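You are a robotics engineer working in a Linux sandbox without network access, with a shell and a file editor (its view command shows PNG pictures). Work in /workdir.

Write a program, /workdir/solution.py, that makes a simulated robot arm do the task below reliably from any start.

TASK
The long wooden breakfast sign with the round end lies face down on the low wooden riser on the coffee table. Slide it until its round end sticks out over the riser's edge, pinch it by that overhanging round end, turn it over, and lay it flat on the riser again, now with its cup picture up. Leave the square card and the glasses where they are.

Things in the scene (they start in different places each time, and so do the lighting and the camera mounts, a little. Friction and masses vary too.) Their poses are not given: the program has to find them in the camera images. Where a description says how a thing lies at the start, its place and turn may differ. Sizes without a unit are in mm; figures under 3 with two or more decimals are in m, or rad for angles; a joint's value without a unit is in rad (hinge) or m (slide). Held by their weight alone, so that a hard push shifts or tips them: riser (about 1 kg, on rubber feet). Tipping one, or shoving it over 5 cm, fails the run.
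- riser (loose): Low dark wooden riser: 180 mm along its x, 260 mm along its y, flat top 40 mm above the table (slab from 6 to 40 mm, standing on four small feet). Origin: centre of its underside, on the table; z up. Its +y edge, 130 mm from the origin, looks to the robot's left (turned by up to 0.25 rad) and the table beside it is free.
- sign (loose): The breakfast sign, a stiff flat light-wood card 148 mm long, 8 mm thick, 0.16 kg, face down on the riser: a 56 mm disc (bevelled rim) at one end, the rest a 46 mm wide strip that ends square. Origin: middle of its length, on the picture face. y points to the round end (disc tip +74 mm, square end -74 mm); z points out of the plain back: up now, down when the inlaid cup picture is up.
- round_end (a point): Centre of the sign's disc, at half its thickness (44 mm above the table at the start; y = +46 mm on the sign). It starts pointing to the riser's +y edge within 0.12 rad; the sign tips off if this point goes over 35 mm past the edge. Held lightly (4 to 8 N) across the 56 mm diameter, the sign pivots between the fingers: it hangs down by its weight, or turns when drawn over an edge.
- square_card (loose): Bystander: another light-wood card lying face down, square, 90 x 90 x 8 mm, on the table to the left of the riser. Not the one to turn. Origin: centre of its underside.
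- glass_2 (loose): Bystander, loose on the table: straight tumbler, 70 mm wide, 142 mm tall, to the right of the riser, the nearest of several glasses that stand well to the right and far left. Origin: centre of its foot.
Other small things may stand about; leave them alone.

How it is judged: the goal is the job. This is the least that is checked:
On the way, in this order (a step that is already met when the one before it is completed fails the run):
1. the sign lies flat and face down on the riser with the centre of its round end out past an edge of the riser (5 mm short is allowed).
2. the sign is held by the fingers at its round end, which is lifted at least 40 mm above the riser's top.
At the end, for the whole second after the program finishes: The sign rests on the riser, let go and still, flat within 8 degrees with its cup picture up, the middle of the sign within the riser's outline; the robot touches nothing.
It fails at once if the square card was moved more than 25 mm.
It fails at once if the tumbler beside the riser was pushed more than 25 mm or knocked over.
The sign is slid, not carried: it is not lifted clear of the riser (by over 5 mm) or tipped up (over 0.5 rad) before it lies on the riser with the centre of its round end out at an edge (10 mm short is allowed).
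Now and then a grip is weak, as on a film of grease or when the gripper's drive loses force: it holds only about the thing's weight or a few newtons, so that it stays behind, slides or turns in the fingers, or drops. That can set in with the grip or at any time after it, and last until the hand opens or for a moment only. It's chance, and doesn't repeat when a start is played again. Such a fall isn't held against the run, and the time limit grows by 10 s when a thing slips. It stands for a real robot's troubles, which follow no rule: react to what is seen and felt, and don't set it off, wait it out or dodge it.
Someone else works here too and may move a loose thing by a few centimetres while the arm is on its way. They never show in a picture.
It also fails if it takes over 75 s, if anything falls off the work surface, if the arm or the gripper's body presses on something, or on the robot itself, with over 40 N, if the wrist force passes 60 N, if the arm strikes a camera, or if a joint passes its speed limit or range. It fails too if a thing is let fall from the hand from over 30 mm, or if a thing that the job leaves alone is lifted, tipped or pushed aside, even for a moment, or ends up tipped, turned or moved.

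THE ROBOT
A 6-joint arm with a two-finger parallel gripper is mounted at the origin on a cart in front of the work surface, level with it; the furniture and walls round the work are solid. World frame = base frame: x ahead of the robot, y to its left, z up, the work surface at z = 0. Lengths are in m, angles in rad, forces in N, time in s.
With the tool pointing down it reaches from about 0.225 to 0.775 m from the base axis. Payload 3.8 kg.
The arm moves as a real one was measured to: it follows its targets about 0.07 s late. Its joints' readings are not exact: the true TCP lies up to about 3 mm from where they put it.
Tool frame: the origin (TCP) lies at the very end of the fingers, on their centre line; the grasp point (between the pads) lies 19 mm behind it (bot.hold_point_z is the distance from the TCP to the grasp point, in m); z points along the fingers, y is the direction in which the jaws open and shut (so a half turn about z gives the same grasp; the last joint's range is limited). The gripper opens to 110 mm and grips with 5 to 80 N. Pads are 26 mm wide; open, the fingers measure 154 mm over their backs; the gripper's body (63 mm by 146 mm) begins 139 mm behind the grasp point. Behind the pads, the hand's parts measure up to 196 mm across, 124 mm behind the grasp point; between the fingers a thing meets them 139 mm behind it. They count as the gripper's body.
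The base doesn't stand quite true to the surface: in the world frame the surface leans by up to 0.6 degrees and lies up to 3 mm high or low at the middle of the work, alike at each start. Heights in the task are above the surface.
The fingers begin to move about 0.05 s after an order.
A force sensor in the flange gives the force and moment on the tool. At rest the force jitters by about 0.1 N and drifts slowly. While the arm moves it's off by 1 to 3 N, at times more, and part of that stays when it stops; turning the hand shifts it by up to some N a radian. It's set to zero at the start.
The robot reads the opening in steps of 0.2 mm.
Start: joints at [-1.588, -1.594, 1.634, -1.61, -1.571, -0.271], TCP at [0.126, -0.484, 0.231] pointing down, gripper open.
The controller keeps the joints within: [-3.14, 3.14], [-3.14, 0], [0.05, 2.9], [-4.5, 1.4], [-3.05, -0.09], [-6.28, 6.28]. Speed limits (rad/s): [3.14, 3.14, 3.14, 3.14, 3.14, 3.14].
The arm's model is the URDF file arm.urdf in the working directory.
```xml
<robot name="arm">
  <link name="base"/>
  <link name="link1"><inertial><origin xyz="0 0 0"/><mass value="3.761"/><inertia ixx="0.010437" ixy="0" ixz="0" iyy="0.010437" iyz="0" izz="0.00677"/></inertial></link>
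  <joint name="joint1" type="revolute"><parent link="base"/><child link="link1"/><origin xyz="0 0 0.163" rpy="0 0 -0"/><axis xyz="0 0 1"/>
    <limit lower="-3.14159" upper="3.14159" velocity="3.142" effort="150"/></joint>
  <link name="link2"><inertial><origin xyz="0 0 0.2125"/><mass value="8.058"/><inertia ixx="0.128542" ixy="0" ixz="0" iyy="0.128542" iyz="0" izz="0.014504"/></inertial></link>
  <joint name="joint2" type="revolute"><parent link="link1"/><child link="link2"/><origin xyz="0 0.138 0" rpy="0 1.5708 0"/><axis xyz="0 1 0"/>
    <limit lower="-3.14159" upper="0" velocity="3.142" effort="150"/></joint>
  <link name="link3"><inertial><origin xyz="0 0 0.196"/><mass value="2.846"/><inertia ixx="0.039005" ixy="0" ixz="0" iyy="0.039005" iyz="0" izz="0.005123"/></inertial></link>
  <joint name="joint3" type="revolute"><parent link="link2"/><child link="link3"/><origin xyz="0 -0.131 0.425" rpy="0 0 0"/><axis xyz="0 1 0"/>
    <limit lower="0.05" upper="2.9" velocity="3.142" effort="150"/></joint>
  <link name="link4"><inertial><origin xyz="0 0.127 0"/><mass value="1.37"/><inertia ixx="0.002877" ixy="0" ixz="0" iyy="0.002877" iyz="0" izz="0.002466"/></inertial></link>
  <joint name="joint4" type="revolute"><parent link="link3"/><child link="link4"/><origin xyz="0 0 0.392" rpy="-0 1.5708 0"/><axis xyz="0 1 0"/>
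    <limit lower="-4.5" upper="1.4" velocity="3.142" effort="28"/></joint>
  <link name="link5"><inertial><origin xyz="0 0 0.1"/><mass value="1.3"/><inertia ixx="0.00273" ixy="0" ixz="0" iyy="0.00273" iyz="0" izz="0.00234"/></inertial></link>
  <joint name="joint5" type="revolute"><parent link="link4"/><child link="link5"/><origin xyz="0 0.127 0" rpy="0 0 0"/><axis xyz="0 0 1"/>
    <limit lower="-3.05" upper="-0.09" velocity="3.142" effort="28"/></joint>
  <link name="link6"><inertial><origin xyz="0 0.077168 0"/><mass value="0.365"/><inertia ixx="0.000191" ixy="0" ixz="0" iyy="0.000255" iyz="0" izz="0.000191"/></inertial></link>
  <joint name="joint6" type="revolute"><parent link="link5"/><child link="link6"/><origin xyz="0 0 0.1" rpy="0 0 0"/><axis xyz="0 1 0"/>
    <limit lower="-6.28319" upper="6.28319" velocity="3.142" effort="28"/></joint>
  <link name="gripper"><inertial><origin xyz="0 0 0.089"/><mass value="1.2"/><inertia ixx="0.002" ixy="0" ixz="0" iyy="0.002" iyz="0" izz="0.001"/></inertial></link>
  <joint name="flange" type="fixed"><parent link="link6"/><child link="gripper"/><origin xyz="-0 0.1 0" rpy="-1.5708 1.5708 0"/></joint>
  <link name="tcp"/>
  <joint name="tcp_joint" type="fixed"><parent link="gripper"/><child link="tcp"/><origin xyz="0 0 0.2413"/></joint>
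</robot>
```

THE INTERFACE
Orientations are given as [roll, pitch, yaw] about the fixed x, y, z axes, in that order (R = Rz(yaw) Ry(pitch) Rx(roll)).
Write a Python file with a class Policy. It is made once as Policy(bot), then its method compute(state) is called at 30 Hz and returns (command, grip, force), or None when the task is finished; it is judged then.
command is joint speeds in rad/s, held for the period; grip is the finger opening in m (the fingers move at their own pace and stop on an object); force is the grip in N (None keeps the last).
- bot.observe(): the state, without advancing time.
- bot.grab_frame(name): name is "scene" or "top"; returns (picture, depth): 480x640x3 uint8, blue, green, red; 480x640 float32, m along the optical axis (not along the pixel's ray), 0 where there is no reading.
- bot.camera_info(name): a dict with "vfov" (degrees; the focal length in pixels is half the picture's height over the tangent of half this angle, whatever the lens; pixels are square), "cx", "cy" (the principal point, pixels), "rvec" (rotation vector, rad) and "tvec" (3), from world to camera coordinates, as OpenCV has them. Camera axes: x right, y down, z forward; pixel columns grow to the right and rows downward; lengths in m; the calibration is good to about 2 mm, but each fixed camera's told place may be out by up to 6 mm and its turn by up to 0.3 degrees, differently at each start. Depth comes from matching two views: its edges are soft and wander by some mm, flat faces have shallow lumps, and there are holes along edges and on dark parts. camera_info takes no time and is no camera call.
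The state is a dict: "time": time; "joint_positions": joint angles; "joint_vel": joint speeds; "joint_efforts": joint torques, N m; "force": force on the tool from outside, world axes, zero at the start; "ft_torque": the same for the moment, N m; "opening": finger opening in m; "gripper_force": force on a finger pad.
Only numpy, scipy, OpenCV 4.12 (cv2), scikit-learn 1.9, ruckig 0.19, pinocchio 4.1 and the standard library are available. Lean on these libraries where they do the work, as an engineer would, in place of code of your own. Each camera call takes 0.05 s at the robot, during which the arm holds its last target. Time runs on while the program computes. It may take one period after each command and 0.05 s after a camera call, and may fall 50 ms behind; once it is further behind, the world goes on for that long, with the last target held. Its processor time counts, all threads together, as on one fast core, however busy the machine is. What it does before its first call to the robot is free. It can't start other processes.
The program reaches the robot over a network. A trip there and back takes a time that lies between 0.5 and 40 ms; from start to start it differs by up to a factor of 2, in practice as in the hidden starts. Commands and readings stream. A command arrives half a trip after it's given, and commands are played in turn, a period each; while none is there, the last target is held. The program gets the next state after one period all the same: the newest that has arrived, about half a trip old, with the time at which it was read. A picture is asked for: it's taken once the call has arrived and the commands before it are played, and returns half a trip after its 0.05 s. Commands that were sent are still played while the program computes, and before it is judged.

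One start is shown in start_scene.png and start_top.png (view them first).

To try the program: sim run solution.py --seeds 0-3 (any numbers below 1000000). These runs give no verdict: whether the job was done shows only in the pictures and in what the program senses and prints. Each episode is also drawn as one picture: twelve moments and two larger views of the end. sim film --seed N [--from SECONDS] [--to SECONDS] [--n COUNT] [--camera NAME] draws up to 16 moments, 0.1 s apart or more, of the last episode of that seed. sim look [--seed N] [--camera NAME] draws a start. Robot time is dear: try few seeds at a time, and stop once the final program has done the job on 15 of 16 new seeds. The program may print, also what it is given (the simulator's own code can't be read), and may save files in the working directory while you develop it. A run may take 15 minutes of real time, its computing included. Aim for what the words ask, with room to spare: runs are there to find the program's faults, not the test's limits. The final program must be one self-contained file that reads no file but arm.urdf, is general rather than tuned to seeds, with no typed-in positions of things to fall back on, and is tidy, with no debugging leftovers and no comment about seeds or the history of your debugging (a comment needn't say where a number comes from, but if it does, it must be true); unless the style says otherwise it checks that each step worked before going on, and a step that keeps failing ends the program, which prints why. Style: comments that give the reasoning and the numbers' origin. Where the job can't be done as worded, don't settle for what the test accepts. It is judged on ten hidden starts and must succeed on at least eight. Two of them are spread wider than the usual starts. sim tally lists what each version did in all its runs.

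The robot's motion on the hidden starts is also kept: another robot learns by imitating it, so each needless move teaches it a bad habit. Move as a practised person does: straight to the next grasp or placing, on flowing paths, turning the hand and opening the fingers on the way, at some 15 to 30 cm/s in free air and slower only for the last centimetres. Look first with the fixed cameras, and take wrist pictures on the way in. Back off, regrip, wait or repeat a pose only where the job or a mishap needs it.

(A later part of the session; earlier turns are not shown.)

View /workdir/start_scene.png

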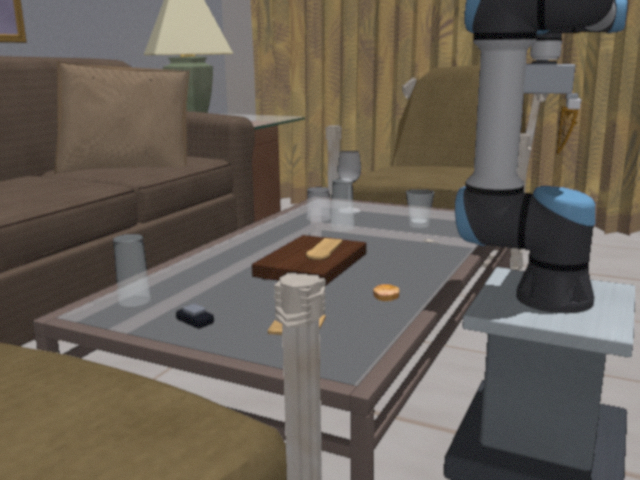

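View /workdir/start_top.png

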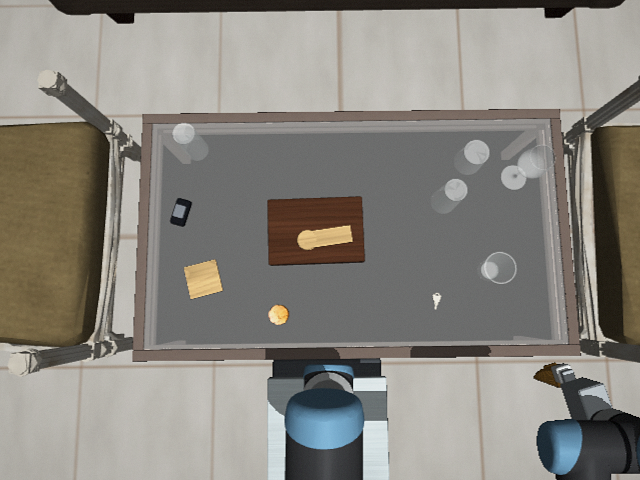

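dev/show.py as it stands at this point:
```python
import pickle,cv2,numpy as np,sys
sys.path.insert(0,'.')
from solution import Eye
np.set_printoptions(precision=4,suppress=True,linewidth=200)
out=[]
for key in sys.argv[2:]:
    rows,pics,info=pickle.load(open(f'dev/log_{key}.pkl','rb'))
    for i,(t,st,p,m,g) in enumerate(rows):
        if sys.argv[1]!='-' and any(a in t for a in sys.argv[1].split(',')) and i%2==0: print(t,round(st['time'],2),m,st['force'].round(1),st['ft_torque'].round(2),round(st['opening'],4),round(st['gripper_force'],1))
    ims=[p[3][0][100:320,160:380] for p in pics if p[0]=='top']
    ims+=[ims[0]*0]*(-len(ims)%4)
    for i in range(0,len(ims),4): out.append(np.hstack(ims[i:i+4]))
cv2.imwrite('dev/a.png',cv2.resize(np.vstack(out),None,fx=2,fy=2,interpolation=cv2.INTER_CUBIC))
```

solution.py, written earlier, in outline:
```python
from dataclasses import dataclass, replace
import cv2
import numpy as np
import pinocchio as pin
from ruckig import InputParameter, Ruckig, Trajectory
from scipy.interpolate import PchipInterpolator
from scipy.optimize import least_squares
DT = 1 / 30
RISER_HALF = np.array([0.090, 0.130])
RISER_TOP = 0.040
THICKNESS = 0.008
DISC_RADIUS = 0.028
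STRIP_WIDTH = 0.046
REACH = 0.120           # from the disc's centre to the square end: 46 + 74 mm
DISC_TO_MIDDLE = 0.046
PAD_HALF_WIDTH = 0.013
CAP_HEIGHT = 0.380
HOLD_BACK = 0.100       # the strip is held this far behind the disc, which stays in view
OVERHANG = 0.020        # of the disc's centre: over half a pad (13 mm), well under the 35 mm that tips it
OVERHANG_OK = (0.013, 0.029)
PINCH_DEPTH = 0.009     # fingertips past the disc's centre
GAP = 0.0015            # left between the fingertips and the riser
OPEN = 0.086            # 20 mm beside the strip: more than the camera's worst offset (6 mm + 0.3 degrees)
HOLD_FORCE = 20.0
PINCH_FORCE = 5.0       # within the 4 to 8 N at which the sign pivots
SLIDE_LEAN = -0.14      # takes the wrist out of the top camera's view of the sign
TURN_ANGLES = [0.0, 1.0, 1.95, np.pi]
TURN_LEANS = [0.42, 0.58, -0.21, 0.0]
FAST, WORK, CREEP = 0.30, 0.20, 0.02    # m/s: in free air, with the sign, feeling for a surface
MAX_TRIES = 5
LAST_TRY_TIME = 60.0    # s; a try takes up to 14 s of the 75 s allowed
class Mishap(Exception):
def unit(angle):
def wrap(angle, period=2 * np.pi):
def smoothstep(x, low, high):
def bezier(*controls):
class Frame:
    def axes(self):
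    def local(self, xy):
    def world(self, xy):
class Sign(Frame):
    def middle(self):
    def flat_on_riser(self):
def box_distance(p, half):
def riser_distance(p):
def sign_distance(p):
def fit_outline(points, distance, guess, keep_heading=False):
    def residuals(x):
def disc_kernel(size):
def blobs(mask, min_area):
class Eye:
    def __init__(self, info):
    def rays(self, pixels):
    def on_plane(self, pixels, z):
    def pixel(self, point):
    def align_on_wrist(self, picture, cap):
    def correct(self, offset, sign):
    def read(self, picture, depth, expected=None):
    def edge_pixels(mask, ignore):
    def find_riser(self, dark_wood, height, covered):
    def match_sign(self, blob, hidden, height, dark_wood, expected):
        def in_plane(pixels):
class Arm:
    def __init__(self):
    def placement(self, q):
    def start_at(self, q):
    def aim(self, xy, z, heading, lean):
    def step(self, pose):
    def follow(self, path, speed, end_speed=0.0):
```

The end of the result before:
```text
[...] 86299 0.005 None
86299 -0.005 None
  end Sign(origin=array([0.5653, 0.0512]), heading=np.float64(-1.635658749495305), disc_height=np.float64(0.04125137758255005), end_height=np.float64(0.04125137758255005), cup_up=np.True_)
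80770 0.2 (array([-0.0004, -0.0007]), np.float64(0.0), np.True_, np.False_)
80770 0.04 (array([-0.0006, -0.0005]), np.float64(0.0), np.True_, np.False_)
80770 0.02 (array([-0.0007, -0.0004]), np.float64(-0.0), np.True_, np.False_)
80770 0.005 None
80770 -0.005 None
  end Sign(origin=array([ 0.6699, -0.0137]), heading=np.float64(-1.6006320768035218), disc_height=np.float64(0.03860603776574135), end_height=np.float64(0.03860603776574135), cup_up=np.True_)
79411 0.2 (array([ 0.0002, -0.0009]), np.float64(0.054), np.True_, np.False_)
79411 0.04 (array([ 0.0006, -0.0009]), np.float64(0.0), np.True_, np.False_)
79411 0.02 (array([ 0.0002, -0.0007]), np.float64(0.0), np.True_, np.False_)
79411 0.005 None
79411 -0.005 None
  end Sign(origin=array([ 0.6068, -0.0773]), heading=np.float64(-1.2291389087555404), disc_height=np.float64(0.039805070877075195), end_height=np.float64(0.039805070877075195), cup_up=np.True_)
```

```bash
cd /workdir; cat > dev/inj.py <<'E'

_L=Policy
class Policy(_L):
    def __init__(s,bot):
        s.todo=list(SCEN); s.over=0; s.ov=None; s.nl=0; s.cnt=0; _L.__init__(s,bot)
    def look(s,expected=None,align=False):
        r=_L.look(s,expected,align)
        if s.todo and s.todo[0]=='moved':
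            s.todo.pop(0); r=replace(r,origin=r.origin+[.025,.03],heading=r.heading+.2)
        return r
    def slide(s,sign,goal):
        if s.todo and s.todo[0]=='tip':
            s.todo.pop(0); goal=Frame(goal.world([0,.04]),goal.heading)
        return _L.slide(s,sign,goal)
    def compute(s,st):
        r=_L.compute(s,st)
        if r is None: return r
        name=s.rows[-1][0]; t=s.todo[0] if s.todo else None
        s.cnt=s.cnt+1 if ('/slide/' in name or 'turn' in name) else 0
        if t=='slip' and '/slide/' in name and s.cnt>12: s.todo.pop(0); s.over=14; s.ov=.05
        if isinstance(t,tuple) and 'turn' in name and s.arm.pose[2]>.04 and ((t[0]=='up' and s.arm.pose[2]>t[1]) or (t[0]=='down' and s.arm.rate[2]<0 and s.cnt>40 and s.arm.pose[2]<t[1])):
            s.todo.pop(0); s.over=6; s.ov=.06; print('inject',t,round(st['time'],1))
        if s.over: s.over-=1; return r[0],s.ov,r[2]
        return r
E
mk(){ (cat solution.py dev/log.py; echo "SCEN=$2"; cat dev/inj.py) > dev/$1.py; }
mk i1 "['moved','slip',('up',.075),('up',.14),('down',.09)]"; mk i2 "['tip']"; sed -i 's/0.72, 0.79)/0.1, 0.2)/' dev/i2.py
sim run dev/i1.py --seeds 10 | cut -c1-200; sim run dev/i2.py --seeds 11 | cut -c1-200
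```

```text
seed 10: ran (25.71 s)
  peaks (forces smoothed over 0.04 s; joint_speed as a share of its limit): {'wrist_N': 3.39, 'joint_speed': 0.3}
  printed:
     look 0.0 disc [ 0.5125 -0.0205] h 1.4774 inriser [-0.0022  0.0165] 0.0836 z [0.0401 0.0401] cup 0 hand [0.342  0.4975] shift [0. 0.] surf 0.04
     look 2.7 disc [ 0.5126 -0.0204] h 1.4879 inriser [-0.0038  0.0156] 0.0788 z [0.0407 0.0407] cup 0 hand [-0.0459  0.0909] shift [0.001  0.0011] surf 0.04
     look 5.5 None
    Mishap at 5.5 s: the sign did not come along to the edge.
     look 6.9 disc [0.5247 0.0384] h 1.4336 inriser [-0.0026  0.0768] 0.0434 z [0.0409 0.0409] cup 0 hand [0.1645 0.0478] shift [ 0.0013 -0.0002] surf 0.0387
     look 8.1 None
     look 9.9 None
    Mishap at 9.9 s: the sign did not come along to the edge.
     look 11.3 disc [0.5383 0.1105] h 1.4149 inriser [-0.0022  0.1497] 0.0251 z [0.0408 0.0408] cup 0 hand [0.1646 0.1255] shift [0.0012 0.    ] surf 0.0387
    inject ('up', 0.075) 13.6
    Mishap at 14.1 s: the sign slipped out of the fingers.
     look 15.4 disc [0.5392 0.1054] h 1.3948 inriser [-0.      0.1447] 0.0042 z [0.0413 0.0413] cup 0 hand [0.1662 0.0867] shift [0.0012 0.    ] surf 0.0387
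    inject ('up', 0.14) 18.1
    Mishap at 18.6 s: the sign slipped out of the fingers.
     look 19.8 disc [0.5305 0.057 ] h 1.3697 inriser [-0.      0.0957] -0.0217 z [0.0411 0.0411] cup 0 hand [0.1601 0.0952] shift [0.0012 0.    ] surf 0.0387
     look 21.2 None
     look 22.9 None
    Mishap at 22.9 s: the sign did not come along to the edge.
     look 24.3 disc [0.5402 0.1103] h 1.4191 inriser [1.000e-04 1.499e-01] 0.0268 z [0.0415 0.0415] cup 0 hand [0.1655 0.1248] shift [0.0012 0.    ] surf 0.0387
    Stopped: out of tries or time, and the sign does not lie cup up on the riser.
    log 48380
seed 10 drawn, picture: /workdir/pics/film_19_10.png
1 run
seed 11: ran (23.57 s)
  peaks (forces smoothed over 0.04 s; joint_speed as a share of its limit): {'wrist_N': 9.27, 'joint_speed': 0.31}
  printed:
     look 0.0 disc [0.52   0.1542] h 1.2441 inriser [-0.0163  0.056 ] -0.0919 z [0.0401 0.0401] cup 0 hand [0.1688 0.731 ] shift [0. 0.] surf 0.04
     look 2.9 disc [0.5273 0.155 ] h 1.2399 inriser [-0.0162  0.0564] -0.0964 z [0.0408 0.0408] cup 0 hand [0.0061 0.1281] shift [0.0072 0.001 ] surf 0.04
     look 5.5 None
    Mishap at 5.5 s: the sign did not come along to the edge.
     look 7.0 disc [0.5668 0.3194] h 1.3714 inriser [-0.0164  0.2237] 0.036 z [0.0115 0.0481] cup 0 hand [0.1754 0.1702] shift [0.0079 0.0021] surf 0.0385
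     look 12.9 disc [0.5432 0.1412] h 1.3201 inriser [0.0021 0.0448] -0.0156 z [0.0402 0.0402] cup 0 hand [0.1689 0.0877] shift [0.0079 0.0021] surf 0.0385
     look 14.2 disc [0.5425 0.1403] h 1.3175 inriser [0.0023 0.0455] -0.0177 z [0.0399 0.0399] cup 0 hand [-0.0008  0.124 ] shift [0.0071 0.0012] surf 0.0385
     look 16.1 disc [0.567  0.2429] h 1.3352 inriser [0.0016 0.1496] -0.0027 z [0.0412 0.0412] cup 0 hand [-1.00e-04  1.01e-01] shift [0.0079 0.002 ] surf 0.0385
     look 22.2 disc [0.5165 0.0266] h -1.7773 inriser [ 0.0026 -0.0726] -3.1137 z [0.0407 0.0407] cup 1 hand [-0.1645 -0.035 ] shift [0.008  0.0019] surf 0.0385
    Done: the sign lies on the riser with its cup up.
    log 98206
seed 11 drawn, picture: /workdir/pics/film_20_11.png
1 run
```

```bash
cd /workdir; python dev/show.py - 48380; sim film --seed 11 --from 5 --to 12.5 --n 16
```

View /workdir/dev/a.png

```text
picture: /workdir/pics/part_2_11.png
```

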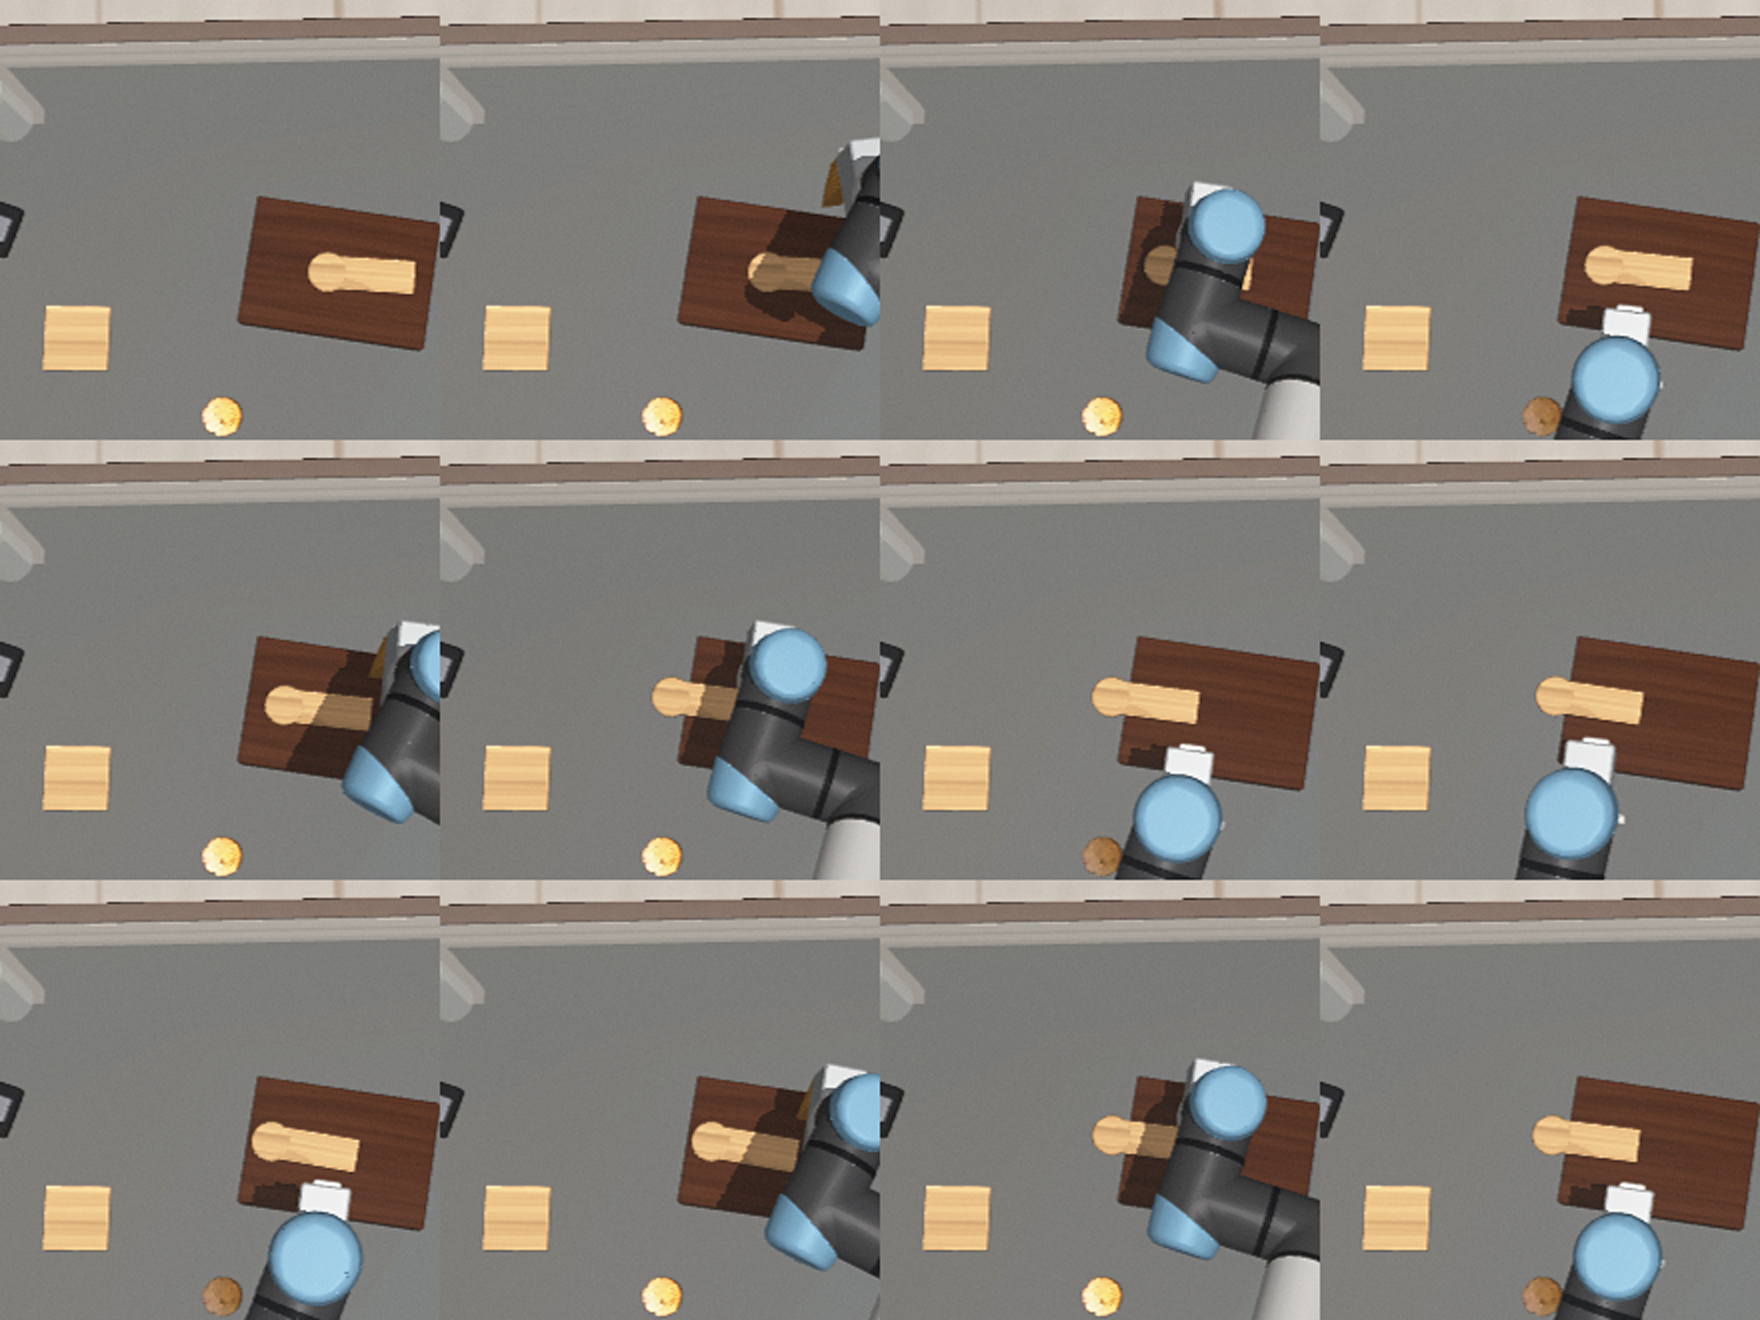

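```bash
cd /workdir; cat > dev/m.py <<'E'
import sys,pickle; sys.path.insert(0,'.')
from solution import *
cols=[]
for key,i in [('48380',4),('48380',5),('48380',10),('79411',2),('51057',2)]:
    rows,pics,info=pickle.load(open(f'dev/log_{key}.pkl','rb')); e=Eye(info); e.read(*pics[0][3]); im=pics[i][3][0]; print(e.table_colour)
    b,g,r=cv2.split(cv2.GaussianBlur(im,(3,3),.6)/e.table_colour); r=r+1e-3
    cm=lambda x,lo,hi:cv2.applyColorMap(np.clip((x-lo)/(hi-lo)*255,0,255).astype(np.uint8),cv2.COLORMAP_JET)
    dk=(g<.7*r)&(b<.7*r); lw=~dk&((b<.78*r)|(r>1.7)); m=np.dstack([dk*255,lw*255,0*dk]).astype(np.uint8)
    u,v=e.pixel(np.r_[e.riser.origin,.04]).astype(int); c=lambda a:a[v-50:v+50,u-75:u+65]
    cols.append(np.vstack([c(im),c(cm(g/r,.4,1)),c(cm(b/r,0,1)),c(cm(g,0,1)),c(m)]))
cv2.imwrite('dev/a.png',cv2.resize(np.hstack(cols),None,fx=2.6,fy=2.6,interpolation=0))
E
python dev/m.py
```

View /workdir/dev/a.png

```text
[123. 125. 127.]
[123. 125. 127.]
[123. 125. 127.]
[109. 116. 114.]
[117. 118. 118.]
```

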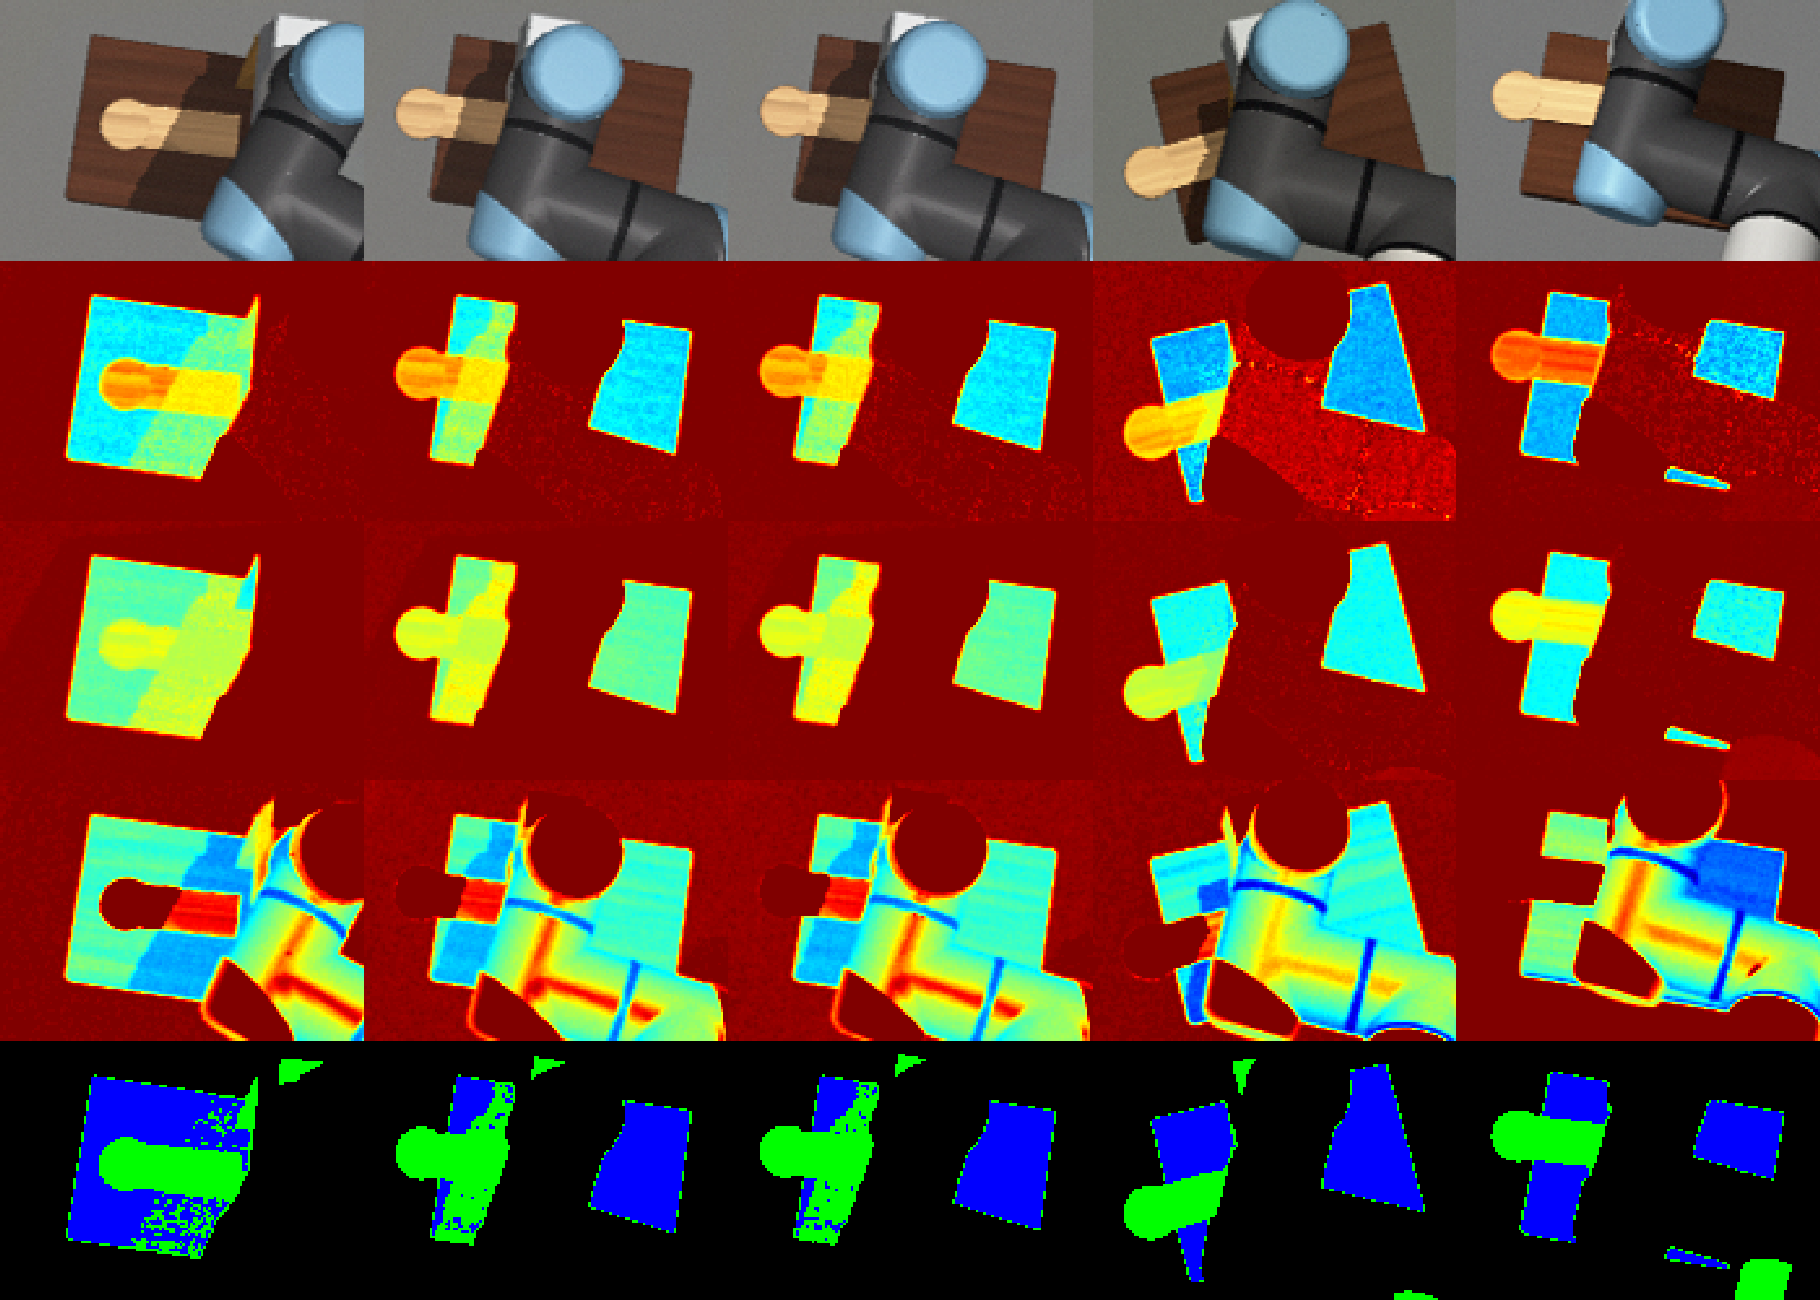

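```bash
cd /workdir; cat > dev/m2.py <<'E'
import sys,pickle,glob; sys.path.insert(0,'.')
from solution import *
T=[]
for f in sorted(glob.glob('dev/log_*.pkl')):
    rows,pics,info=pickle.load(open(f,'rb')); e=Eye(info); e.read(*pics[0][3]); H=0
    u,v=e.pixel(np.r_[e.riser.origin,.04]).astype(int); c=lambda a:a[v-45:v+45,u-75:u+55]
    for p in pics:
        im,dp=p[3]; b,g,r=cv2.split(cv2.GaussianBlur(im,(3,3),.6)/e.table_colour); z=dp*e.ray_z+e.centre[2]
        w=cv2.erode(((b<.8*r)&(z<.07)).astype(np.uint8),np.ones((3,3)))>0; w=c(w)
        H=H+np.histogram2d(c(g)[w],c((g-b)/np.maximum(r-b,1e-3))[w],[100,100],[[0,2.5],[0,1]])[0]
    t=cv2.applyColorMap((np.clip(np.log1p(H)/6,0,1)*255).astype(np.uint8)[::-1],cv2.COLORMAP_INFERNO); t=cv2.resize(t,None,fx=4,fy=4,interpolation=0)
    for x in (.3,.4,.5): cv2.line(t,(int(x*400),0),(int(x*400),400),(0,120,0))
    for y in (.5,1): cv2.line(t,(0,400-int(y*160)),(400,400-int(y*160)),(0,120,0))
    cv2.putText(t,f[8:13],(5,20),0,.6,(255,255,255)); T.append(t)
T+=[T[0]*0]*(-len(T)%4); cv2.imwrite('dev/a.png',np.vstack([np.hstack(T[i:i+4]) for i in range(0,len(T),4)]))
E
python dev/m2.py
```

View /workdir/dev/a.png

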